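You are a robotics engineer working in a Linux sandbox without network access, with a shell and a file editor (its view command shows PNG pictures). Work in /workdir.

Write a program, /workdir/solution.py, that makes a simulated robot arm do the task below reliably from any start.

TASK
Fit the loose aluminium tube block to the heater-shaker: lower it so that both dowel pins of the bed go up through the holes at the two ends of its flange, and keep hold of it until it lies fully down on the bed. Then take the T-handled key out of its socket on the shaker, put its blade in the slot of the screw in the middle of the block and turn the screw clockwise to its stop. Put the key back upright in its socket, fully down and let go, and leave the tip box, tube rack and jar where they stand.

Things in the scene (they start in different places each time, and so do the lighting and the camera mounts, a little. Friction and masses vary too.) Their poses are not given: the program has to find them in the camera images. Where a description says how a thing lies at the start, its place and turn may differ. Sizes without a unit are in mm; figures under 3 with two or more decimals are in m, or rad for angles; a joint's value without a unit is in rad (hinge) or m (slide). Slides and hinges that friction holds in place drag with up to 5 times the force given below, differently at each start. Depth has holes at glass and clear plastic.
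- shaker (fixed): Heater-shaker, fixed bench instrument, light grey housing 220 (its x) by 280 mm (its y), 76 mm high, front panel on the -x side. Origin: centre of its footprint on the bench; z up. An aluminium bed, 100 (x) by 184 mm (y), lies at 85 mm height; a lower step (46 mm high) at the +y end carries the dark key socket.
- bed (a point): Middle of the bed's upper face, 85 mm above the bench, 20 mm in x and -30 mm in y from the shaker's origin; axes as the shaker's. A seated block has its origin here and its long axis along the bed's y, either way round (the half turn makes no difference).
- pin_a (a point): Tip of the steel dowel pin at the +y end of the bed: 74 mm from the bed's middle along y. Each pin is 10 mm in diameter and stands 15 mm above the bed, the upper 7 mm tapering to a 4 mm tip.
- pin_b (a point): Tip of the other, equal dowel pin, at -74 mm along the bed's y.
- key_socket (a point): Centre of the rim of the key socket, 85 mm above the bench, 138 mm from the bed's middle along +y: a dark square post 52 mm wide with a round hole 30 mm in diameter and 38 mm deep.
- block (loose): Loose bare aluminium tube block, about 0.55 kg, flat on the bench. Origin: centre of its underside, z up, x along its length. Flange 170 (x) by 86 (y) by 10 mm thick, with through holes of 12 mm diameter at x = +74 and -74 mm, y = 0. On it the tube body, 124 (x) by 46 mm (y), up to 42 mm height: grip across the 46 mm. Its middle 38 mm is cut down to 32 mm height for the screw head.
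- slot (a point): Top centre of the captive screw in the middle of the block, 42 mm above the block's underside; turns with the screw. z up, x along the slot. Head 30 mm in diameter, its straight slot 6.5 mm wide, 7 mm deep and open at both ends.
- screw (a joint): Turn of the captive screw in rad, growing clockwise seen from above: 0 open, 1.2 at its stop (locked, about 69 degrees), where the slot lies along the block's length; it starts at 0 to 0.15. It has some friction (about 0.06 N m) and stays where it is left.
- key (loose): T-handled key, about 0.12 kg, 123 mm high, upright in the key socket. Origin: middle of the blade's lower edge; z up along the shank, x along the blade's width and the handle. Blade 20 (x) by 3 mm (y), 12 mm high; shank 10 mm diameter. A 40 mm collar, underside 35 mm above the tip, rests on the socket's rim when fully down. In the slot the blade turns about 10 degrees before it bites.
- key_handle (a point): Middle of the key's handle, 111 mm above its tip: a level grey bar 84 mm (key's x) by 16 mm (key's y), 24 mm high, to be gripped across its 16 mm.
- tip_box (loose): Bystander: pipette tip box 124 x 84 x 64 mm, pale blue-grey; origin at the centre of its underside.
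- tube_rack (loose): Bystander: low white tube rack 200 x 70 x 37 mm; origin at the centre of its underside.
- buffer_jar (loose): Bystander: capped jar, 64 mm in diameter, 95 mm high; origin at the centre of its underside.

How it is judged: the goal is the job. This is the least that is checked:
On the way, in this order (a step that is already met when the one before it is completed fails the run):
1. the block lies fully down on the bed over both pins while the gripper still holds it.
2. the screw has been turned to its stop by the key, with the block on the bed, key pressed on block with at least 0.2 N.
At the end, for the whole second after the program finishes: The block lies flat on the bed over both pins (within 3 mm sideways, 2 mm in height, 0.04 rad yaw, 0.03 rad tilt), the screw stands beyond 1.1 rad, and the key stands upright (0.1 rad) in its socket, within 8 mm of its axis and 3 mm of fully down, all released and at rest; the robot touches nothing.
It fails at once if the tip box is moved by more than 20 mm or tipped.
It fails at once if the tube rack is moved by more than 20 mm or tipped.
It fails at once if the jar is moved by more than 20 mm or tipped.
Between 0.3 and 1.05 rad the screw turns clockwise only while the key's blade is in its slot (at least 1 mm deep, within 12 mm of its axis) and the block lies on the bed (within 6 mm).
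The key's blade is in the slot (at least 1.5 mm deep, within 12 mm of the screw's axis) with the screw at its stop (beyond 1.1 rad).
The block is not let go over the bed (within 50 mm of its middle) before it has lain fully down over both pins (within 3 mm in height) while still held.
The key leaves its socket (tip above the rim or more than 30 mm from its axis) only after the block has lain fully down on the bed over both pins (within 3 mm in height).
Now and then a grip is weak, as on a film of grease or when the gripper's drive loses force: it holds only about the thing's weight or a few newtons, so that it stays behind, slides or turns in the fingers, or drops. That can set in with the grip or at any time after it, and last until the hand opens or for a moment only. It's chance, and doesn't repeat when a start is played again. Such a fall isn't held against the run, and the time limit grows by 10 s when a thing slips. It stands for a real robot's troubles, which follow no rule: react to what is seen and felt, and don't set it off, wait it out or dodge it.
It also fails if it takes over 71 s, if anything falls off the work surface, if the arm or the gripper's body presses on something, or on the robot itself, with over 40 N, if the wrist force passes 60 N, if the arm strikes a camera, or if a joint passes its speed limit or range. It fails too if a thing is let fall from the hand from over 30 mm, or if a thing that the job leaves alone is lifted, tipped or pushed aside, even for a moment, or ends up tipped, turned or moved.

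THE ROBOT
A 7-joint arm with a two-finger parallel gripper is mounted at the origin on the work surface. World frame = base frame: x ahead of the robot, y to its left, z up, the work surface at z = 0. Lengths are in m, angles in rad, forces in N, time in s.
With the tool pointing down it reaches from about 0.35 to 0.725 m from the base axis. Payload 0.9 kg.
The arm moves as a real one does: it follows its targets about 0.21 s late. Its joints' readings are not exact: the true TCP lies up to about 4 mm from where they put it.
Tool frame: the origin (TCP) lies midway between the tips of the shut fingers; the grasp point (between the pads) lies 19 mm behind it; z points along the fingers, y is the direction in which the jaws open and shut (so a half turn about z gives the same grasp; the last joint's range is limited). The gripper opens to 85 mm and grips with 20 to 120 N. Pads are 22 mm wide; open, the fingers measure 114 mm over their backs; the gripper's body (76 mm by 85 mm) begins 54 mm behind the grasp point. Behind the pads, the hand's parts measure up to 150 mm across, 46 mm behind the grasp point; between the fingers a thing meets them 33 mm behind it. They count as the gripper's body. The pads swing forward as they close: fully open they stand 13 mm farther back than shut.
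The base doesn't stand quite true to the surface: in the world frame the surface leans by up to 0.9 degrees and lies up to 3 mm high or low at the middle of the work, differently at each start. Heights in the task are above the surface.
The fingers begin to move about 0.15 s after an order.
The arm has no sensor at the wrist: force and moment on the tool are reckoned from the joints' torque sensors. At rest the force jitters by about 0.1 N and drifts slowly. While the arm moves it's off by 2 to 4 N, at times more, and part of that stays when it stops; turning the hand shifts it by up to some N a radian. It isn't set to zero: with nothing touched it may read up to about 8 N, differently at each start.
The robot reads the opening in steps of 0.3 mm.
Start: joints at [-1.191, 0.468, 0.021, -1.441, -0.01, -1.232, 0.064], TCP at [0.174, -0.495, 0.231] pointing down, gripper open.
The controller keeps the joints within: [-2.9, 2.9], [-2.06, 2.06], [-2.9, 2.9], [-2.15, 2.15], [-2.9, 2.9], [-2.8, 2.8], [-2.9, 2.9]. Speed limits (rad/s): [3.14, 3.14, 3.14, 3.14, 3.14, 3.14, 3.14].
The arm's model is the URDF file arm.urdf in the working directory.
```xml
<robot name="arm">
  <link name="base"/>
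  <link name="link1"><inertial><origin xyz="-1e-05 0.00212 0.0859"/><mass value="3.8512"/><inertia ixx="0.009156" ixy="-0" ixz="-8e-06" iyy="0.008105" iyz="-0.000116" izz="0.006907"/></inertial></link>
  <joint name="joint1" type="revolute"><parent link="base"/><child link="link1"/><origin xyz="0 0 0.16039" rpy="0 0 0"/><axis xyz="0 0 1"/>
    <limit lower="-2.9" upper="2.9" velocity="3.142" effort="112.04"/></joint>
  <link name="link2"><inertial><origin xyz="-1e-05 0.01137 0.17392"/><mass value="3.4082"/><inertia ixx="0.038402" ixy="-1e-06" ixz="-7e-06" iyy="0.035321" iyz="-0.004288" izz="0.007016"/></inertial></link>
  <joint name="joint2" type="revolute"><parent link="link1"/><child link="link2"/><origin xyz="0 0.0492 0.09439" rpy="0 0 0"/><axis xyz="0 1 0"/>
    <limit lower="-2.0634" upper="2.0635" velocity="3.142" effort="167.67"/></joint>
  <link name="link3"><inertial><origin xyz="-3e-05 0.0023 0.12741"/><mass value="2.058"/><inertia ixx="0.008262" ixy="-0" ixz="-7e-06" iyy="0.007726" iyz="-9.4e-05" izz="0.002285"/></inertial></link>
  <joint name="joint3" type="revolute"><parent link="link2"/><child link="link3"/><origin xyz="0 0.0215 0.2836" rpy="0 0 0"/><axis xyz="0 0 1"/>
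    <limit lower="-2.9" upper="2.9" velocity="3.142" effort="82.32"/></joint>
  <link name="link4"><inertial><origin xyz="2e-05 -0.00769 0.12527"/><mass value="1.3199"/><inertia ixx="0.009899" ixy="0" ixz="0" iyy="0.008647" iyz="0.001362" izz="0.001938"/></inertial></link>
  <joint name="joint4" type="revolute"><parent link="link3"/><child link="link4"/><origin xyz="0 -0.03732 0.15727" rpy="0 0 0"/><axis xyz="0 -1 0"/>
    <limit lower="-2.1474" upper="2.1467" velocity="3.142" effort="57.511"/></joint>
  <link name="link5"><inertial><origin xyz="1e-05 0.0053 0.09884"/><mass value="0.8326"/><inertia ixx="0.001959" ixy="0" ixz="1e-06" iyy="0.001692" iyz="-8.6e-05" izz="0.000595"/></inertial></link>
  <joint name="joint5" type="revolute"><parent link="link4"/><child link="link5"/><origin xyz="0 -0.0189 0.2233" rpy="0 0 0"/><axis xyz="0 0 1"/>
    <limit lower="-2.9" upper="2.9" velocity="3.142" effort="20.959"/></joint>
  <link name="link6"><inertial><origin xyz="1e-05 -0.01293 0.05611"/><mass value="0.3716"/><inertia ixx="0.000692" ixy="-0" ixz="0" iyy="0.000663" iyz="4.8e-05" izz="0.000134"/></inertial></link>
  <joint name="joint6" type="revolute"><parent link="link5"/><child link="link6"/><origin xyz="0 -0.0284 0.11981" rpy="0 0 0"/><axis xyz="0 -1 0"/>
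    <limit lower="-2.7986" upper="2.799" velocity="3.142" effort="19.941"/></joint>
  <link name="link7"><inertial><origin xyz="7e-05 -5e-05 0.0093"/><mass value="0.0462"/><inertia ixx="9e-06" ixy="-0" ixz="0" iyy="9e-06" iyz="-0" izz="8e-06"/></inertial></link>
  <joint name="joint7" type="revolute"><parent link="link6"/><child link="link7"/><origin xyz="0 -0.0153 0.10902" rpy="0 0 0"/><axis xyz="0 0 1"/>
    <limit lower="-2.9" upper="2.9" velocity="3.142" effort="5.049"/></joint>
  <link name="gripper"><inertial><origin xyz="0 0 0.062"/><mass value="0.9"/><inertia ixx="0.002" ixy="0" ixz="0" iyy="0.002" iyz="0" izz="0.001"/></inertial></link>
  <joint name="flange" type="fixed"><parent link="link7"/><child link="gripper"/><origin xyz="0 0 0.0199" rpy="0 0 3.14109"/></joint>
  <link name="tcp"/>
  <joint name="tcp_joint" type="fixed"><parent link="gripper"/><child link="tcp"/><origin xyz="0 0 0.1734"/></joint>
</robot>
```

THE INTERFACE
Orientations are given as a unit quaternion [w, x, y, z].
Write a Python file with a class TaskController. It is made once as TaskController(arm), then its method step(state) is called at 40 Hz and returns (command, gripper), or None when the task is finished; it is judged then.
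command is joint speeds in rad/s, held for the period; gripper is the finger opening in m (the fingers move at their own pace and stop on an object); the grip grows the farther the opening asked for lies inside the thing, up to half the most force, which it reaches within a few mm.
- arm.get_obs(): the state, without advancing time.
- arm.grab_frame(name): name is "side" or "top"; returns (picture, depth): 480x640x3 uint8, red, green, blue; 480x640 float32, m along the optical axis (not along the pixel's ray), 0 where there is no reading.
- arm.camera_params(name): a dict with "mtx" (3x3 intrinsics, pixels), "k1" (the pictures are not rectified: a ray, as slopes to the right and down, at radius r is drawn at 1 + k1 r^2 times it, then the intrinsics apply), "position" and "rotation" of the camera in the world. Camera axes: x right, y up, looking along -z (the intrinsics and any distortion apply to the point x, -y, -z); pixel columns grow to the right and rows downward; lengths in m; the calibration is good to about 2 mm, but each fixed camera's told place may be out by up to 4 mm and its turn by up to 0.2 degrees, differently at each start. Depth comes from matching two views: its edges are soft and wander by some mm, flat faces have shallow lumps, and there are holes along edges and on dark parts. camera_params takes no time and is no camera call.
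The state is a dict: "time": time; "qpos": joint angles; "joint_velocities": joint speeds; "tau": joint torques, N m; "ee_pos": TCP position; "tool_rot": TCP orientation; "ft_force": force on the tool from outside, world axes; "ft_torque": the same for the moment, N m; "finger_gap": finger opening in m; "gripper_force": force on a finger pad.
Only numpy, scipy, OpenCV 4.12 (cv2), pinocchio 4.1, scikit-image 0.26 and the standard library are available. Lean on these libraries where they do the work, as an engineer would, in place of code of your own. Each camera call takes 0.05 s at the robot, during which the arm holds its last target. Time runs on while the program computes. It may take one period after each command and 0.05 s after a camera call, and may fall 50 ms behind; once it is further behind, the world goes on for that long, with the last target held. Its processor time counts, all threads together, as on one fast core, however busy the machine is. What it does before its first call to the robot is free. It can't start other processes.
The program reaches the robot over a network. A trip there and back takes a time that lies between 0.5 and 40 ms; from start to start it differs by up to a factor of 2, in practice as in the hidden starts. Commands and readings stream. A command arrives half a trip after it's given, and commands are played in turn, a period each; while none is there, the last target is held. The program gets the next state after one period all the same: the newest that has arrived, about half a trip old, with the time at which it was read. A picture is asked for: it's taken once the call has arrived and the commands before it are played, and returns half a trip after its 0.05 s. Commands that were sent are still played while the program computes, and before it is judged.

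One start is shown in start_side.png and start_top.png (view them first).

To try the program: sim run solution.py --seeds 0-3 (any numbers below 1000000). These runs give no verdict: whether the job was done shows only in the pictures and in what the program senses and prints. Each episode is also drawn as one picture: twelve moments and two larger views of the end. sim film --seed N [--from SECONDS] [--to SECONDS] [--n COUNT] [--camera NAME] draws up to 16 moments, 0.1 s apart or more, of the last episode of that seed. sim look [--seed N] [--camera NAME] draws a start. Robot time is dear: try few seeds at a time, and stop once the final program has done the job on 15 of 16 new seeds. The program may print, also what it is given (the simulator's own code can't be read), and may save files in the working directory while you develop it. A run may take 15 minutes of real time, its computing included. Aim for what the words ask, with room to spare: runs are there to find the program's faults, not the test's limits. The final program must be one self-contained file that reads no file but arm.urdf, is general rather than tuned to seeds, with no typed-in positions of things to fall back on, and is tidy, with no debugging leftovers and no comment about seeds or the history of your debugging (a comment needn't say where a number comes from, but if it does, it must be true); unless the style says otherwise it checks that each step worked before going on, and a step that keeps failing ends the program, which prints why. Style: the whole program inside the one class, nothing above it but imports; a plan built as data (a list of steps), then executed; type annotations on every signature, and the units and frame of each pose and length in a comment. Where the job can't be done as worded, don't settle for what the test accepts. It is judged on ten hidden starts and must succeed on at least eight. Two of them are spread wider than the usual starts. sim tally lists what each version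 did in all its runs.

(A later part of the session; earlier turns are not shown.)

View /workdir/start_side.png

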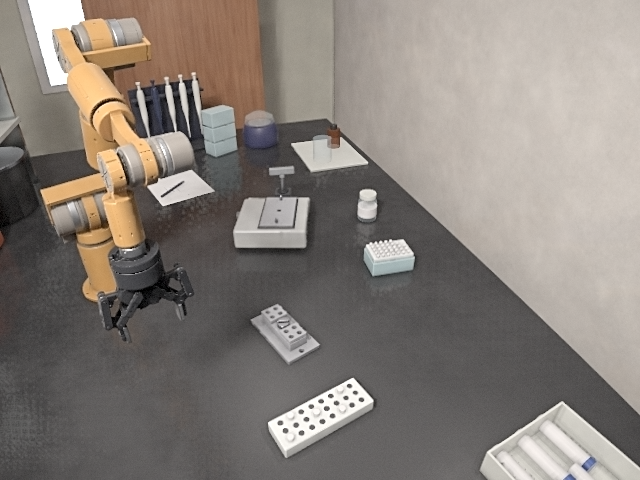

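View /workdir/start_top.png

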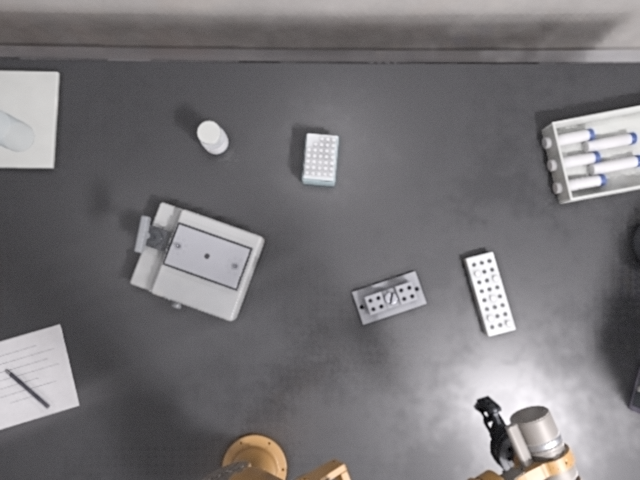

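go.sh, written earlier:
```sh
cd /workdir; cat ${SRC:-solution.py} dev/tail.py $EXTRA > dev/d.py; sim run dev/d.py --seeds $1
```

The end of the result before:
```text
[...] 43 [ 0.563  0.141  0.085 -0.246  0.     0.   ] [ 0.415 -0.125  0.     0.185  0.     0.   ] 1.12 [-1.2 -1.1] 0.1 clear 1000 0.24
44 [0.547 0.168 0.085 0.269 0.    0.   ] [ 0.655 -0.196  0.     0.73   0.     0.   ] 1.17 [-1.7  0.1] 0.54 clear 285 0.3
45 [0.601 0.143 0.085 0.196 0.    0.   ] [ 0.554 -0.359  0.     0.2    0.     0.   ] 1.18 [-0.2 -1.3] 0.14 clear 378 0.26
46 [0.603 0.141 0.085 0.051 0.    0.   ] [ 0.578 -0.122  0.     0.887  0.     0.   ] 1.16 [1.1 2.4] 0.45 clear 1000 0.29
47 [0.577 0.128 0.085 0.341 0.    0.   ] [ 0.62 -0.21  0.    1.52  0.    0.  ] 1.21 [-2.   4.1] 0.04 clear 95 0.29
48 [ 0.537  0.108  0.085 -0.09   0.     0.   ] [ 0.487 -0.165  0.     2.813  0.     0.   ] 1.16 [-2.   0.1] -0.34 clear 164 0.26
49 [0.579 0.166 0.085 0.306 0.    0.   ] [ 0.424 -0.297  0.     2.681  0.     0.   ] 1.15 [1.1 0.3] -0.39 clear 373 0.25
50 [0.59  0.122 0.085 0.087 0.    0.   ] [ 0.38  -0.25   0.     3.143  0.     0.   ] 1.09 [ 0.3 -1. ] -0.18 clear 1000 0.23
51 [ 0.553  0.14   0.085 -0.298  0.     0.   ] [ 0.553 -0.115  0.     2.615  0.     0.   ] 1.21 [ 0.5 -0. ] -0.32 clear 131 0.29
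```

```bash
cd /workdir; cat > dev/inj2.py <<'E'

_T3 = TaskController
class TaskController(_T3):
    # development only: fake pad-force sags and aiming errors
    def step(self, s):
        if not hasattr(self,'_ev'):
            import json
            self._ev=json.load(open('dev/inj2.json')).get('%.4f'%abs(self.cameras['top']['position'][1]),[]); self._ts={}
        for i,(name,delay,kind,val) in enumerate(self._ev):
            if i not in self._ts and self._cur==name: self._ts[i]=s['time']+delay
            if self._ts.get(i) and s['time']>=self._ts[i]:
                self._ts[i]=None; print('   INJECT',kind,val,s['time'])
                if kind=='sag': s=dict(s,gripper_force=20.0)
                if kind=='slot': self.slot=self._offset(self.slot,val)
                if kind=='hand': self.views_bias=val
                if kind=='socket': self._sock=self.socket; self.socket=self.socket+np.r_[val,0,0,0]
        if self._cur=='check key' and hasattr(self,'_sock'): self.socket=self._sock
        return super().step(s)
    def _sight_block(self):
        yield from super()._sight_block()
        self.in_hand=self.in_hand+getattr(self,'views_bias',0)
        if hasattr(self,'views_bias'): del self.views_bias
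    def _stand_clear(self):
        if hasattr(self,'_sock'): self.socket=self._sock
        yield from super()._stand_clear()
E
echo '{"0.1350":["sight block",0.5,0]}' > dev/inj.json
cat > dev/inj2.json <<'E'
{"0.1442":[["lift block",0.1,"sag",0],["lift key",0.2,"sag",0]],
 "0.1491":[["carry block",0,"hand",[0.0,0.0042,0]],["insert blade",0.5,"sag",0],["turn screw",1.0,"sag",0]],
 "0.1435":[["carry block",0,"hand",[0.006,0,0]],["lift key",0,"slot",[0,0.0035,0]],["turn screw",0,"socket",[0,0.009,0]]]}
E
EXTRA="dev/inj.py dev/inj2.py" sh dev/go.sh 2-5 | grep -v -E "^ +(held|bed|key|block|slot|find|grip) "
```

```text
seed 2: stopped at 71.00 s: out of time (71.0 s, 0.48 s of it while the program computed)
  peaks (forces smoothed over 0.04 s; joint_speed as a share of its limit): {'wrist_N': 23.26, 'joint_speed': 0.54}
  printed:
    [0.1] survey
    [0.5] find block
    [0.7] grip block
          touch -2.938
    [7.2] lift block
    [8.0] carry block
    [9.1] sight block
       INJECT 9.6417
       !!! weak 9.95 sight block 0.0 47.6
    10.1 s: 'sight block' failed: it slipped from the fingers
       !!! weak ends 10.05 sight block 0.0 0.0
    [12.8] find block
    12.8 s: 'find block' failed: the block is not seen lying face up
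    [13.2] find block
    [13.5] grip block
          touch 1.728
    [19.3] lift block
    [19.8] carry block
    [20.3] sight block
          calib [ 0.91 -2.43] [-3.15  1.61]
    [22.3] seat block
          seat True [-1.2   1.51 16.84  4.19  0.52  1.14]
          seat True [ 1.78  0.46 22.73  0.18  0.62 -6.37]
          seat True [ 1.37  0.1  22.65 -0.16  1.03 -6.16]
    29.4 s: 'seat block' failed: the block does not go down over the pins
    [37.2] find block
    [37.4] grip block
          touch -0.005
    [43.8] lift block
    [44.6] carry block
    [45.7] sight block
          calib [0.83 1.11] [-3.1   0.49]
    [47.9] seat block
          seat True [ 0.12 -0.16  0.5   0.08 -0.17 -1.71]
          seen [-0.04 -0.34  0.    0.    0.    0.  ]
    [51.3] release block
    [54.0] find key
    [54.3] grip key
    [58.1] lift key
    [58.9] insert blade
          blade 0 True 6.944 [ 0.29 -0.61 -6.94 -0.39  0.55 -2.53]
    [62.4] turn screw
          turn 3.224 -0.18 -0.253
    [66.1] return key
    saved 0.1350
seed 3: ran (59.67 s, 0.4 s of it while the program computed)
  peaks (forces smoothed over 0.04 s; joint_speed as a share of its limit): {'wrist_N': 28.1, 'joint_speed': 0.58}
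  printed:
       INJECT 0.075
    [0.1] survey
    [0.6] find block
    [0.8] grip block
          touch 0.634
    [7.1] lift block
       INJECT sag 0 7.2417
       !!! weak 7.24 lift block 20.0 44.7
    7.3 s: 'lift block' failed: the grip is weak
       !!! weak ends 7.27 lift block 65.2 44.7
    [13.0] find block
    [13.3] grip block
          touch -0.002
    [20.5] lift block
    [21.3] carry block
    [22.7] sight block
          calib [-2.5  -4.81] [-2.21 -0.02]
    [25.0] seat block
          seat True [ 0.15  0.08  2.39  0.37  0.24 -1.66]
          seen [0.16 0.52 0.   0.   0.   0.  ]
    [28.1] release block
    [30.8] find key
    [31.2] grip key
    [34.3] lift key
       INJECT sag 0 34.4833
       !!! weak 34.48 lift key 20.0 15.3
    34.5 s: 'lift key' failed: the grip is weak
       !!! weak ends 34.51 lift key 61.2 15.3
    [39.4] find key
    [39.6] grip key
    [42.7] lift key
    [43.4] insert blade
          blade 0 True 7.683 [ 0.45 -0.49 -7.68  0.14  0.71 -2.74]
    [47.0] turn screw
          turn 3.072 -0.164 -0.242
    [50.7] return key
          return 0 False [  0.45   0.27 -35.06   0.49   0.34  -1.81]
    [58.1] check key
          final -0.005 [1.46 1.41]
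    [58.3] check screw
    Done after 58.3 s.
    saved 0.1442
seed 4: ran (69.9 s, 0.4 s of it while the program computed)
  peaks (forces smoothed over 0.04 s; joint_speed as a share of its limit): {'wrist_N': 24.27, 'joint_speed': 0.54}
  printed:
       INJECT 0.075
    [0.1] survey
    [0.5] find block
    [0.8] grip block
          touch 1.145
    [7.2] lift block
    [8.0] carry block
       INJECT hand [0.0, 0.0042, 0] 8.05
    [9.1] sight block
          calib [-6.14 -0.65] [4.93 0.36]
    [11.3] seat block
          seat True [ 1.67 -0.07 15.94  0.21  0.78 -6.59]
          seat True [ 1.09  0.68 16.04  0.32  1.49 -5.84]
          seat True [ 1.55 -0.42 16.02 -0.3   1.36 -6.22]
    19.6 s: 'seat block' failed: the block does not go down over the pins
    [28.1] find block
    [28.3] grip block
          touch -0.006
    [34.8] lift block
    [35.6] carry block
    [36.6] sight block
          calib [0.03 0.04] [-0.18  0.22]
    [38.8] seat block
          seat True [-0.33 -0.35  0.97  0.48 -0.28 -0.99]
          seen [-0.34 -0.17  0.    0.    0.    0.  ]
    [42.2] release block
    [44.9] find key
    [45.2] grip key
    [49.0] lift key
    [49.7] insert blade
       INJECT sag 0 50.2583
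       !!! weak 50.26 insert blade 20.0 15.0
       !!! weak ends 50.28 insert blade 61.2 15.0
          blade 0 True 7.132 [ 0.29 -0.28 -7.13  0.23  0.3  -2.65]
    53.3 s: the key's grip is weak, gripping again
    [55.4] turn screw
       !!! weak 55.76 turn screw 45.9 15.3
    55.8 s: the key's grip is weak, gripping again
       !!! weak ends 55.78 turn screw 40.4 15.3
       INJECT sag 0 56.4583
          turn 3.144 -0.032 -0.101
    [60.8] return key
          return 0 False [  0.53   0.11 -35.18  -0.33   0.72  -2.04]
    [68.3] check key
          final 0.003 [1.13 1.87]
    [68.5] check screw
    Done after 68.5 s.
    saved 0.1491
seed 5: ran (46.04 s, 0.37 s of it while the program computed)
  peaks (forces smoothed over 0.04 s; joint_speed as a share of its limit): {'wrist_N': 23.03, 'joint_speed': 0.54}
  printed:
       INJECT 0.0917
    [0.1] survey
    [0.6] find block
    [0.8] grip block
          touch -1.361
    [7.2] lift block
    [8.0] carry block
       INJECT hand [0.006, 0, 0] 8.025
    [9.4] sight block
          calib [-1.6  -0.39] [4.04 0.62]
    [11.7] seat block
          seat True [ 1.96  0.06 14.81 -0.52  1.57 -7.34]
          seat True [-0.03  0.38  0.57  0.18  0.15 -2.18]
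          seen [-0.2  -0.44  0.    0.    0.    0.  ]
    [17.9] release block
    [20.7] find key
    [21.0] grip key
    [24.9] lift key
       INJECT slot [0, 0.0035, 0] 24.925
    [25.6] insert blade
          blade 0 True -0.06 [ 0.38 -0.65  0.06 -0.68  0.14 -2.71]
          blade 0.003 True 7.116 [ 0.41  0.32 -7.12 -0.1   0.94 -3.16]
    [31.2] turn screw
       INJECT socket [0, 0.009, 0] 31.275
          turn 3.088 -0.102 -0.175
    [34.6] return key
          return 0 True [ 0.76  0.31 -1.54 -0.12  1.15 -3.4 ]
          return 0.007 False [  0.51   0.12 -34.98  -0.08   0.84  -1.8 ]
    [44.5] check key
          final -0.012 [-1.16  1.8 ]
    [44.7] check screw
    Done after 44.7 s.
    saved 0.1435
seed 2 drawn, picture: /workdir/pics/film_73_2.png
seed 3 drawn, picture: /workdir/pics/film_73_3.png
seed 4 drawn, picture: /workdir/pics/film_73_4.png
seed 5 drawn, picture: /workdir/pics/film_73_5.png
4 run
```

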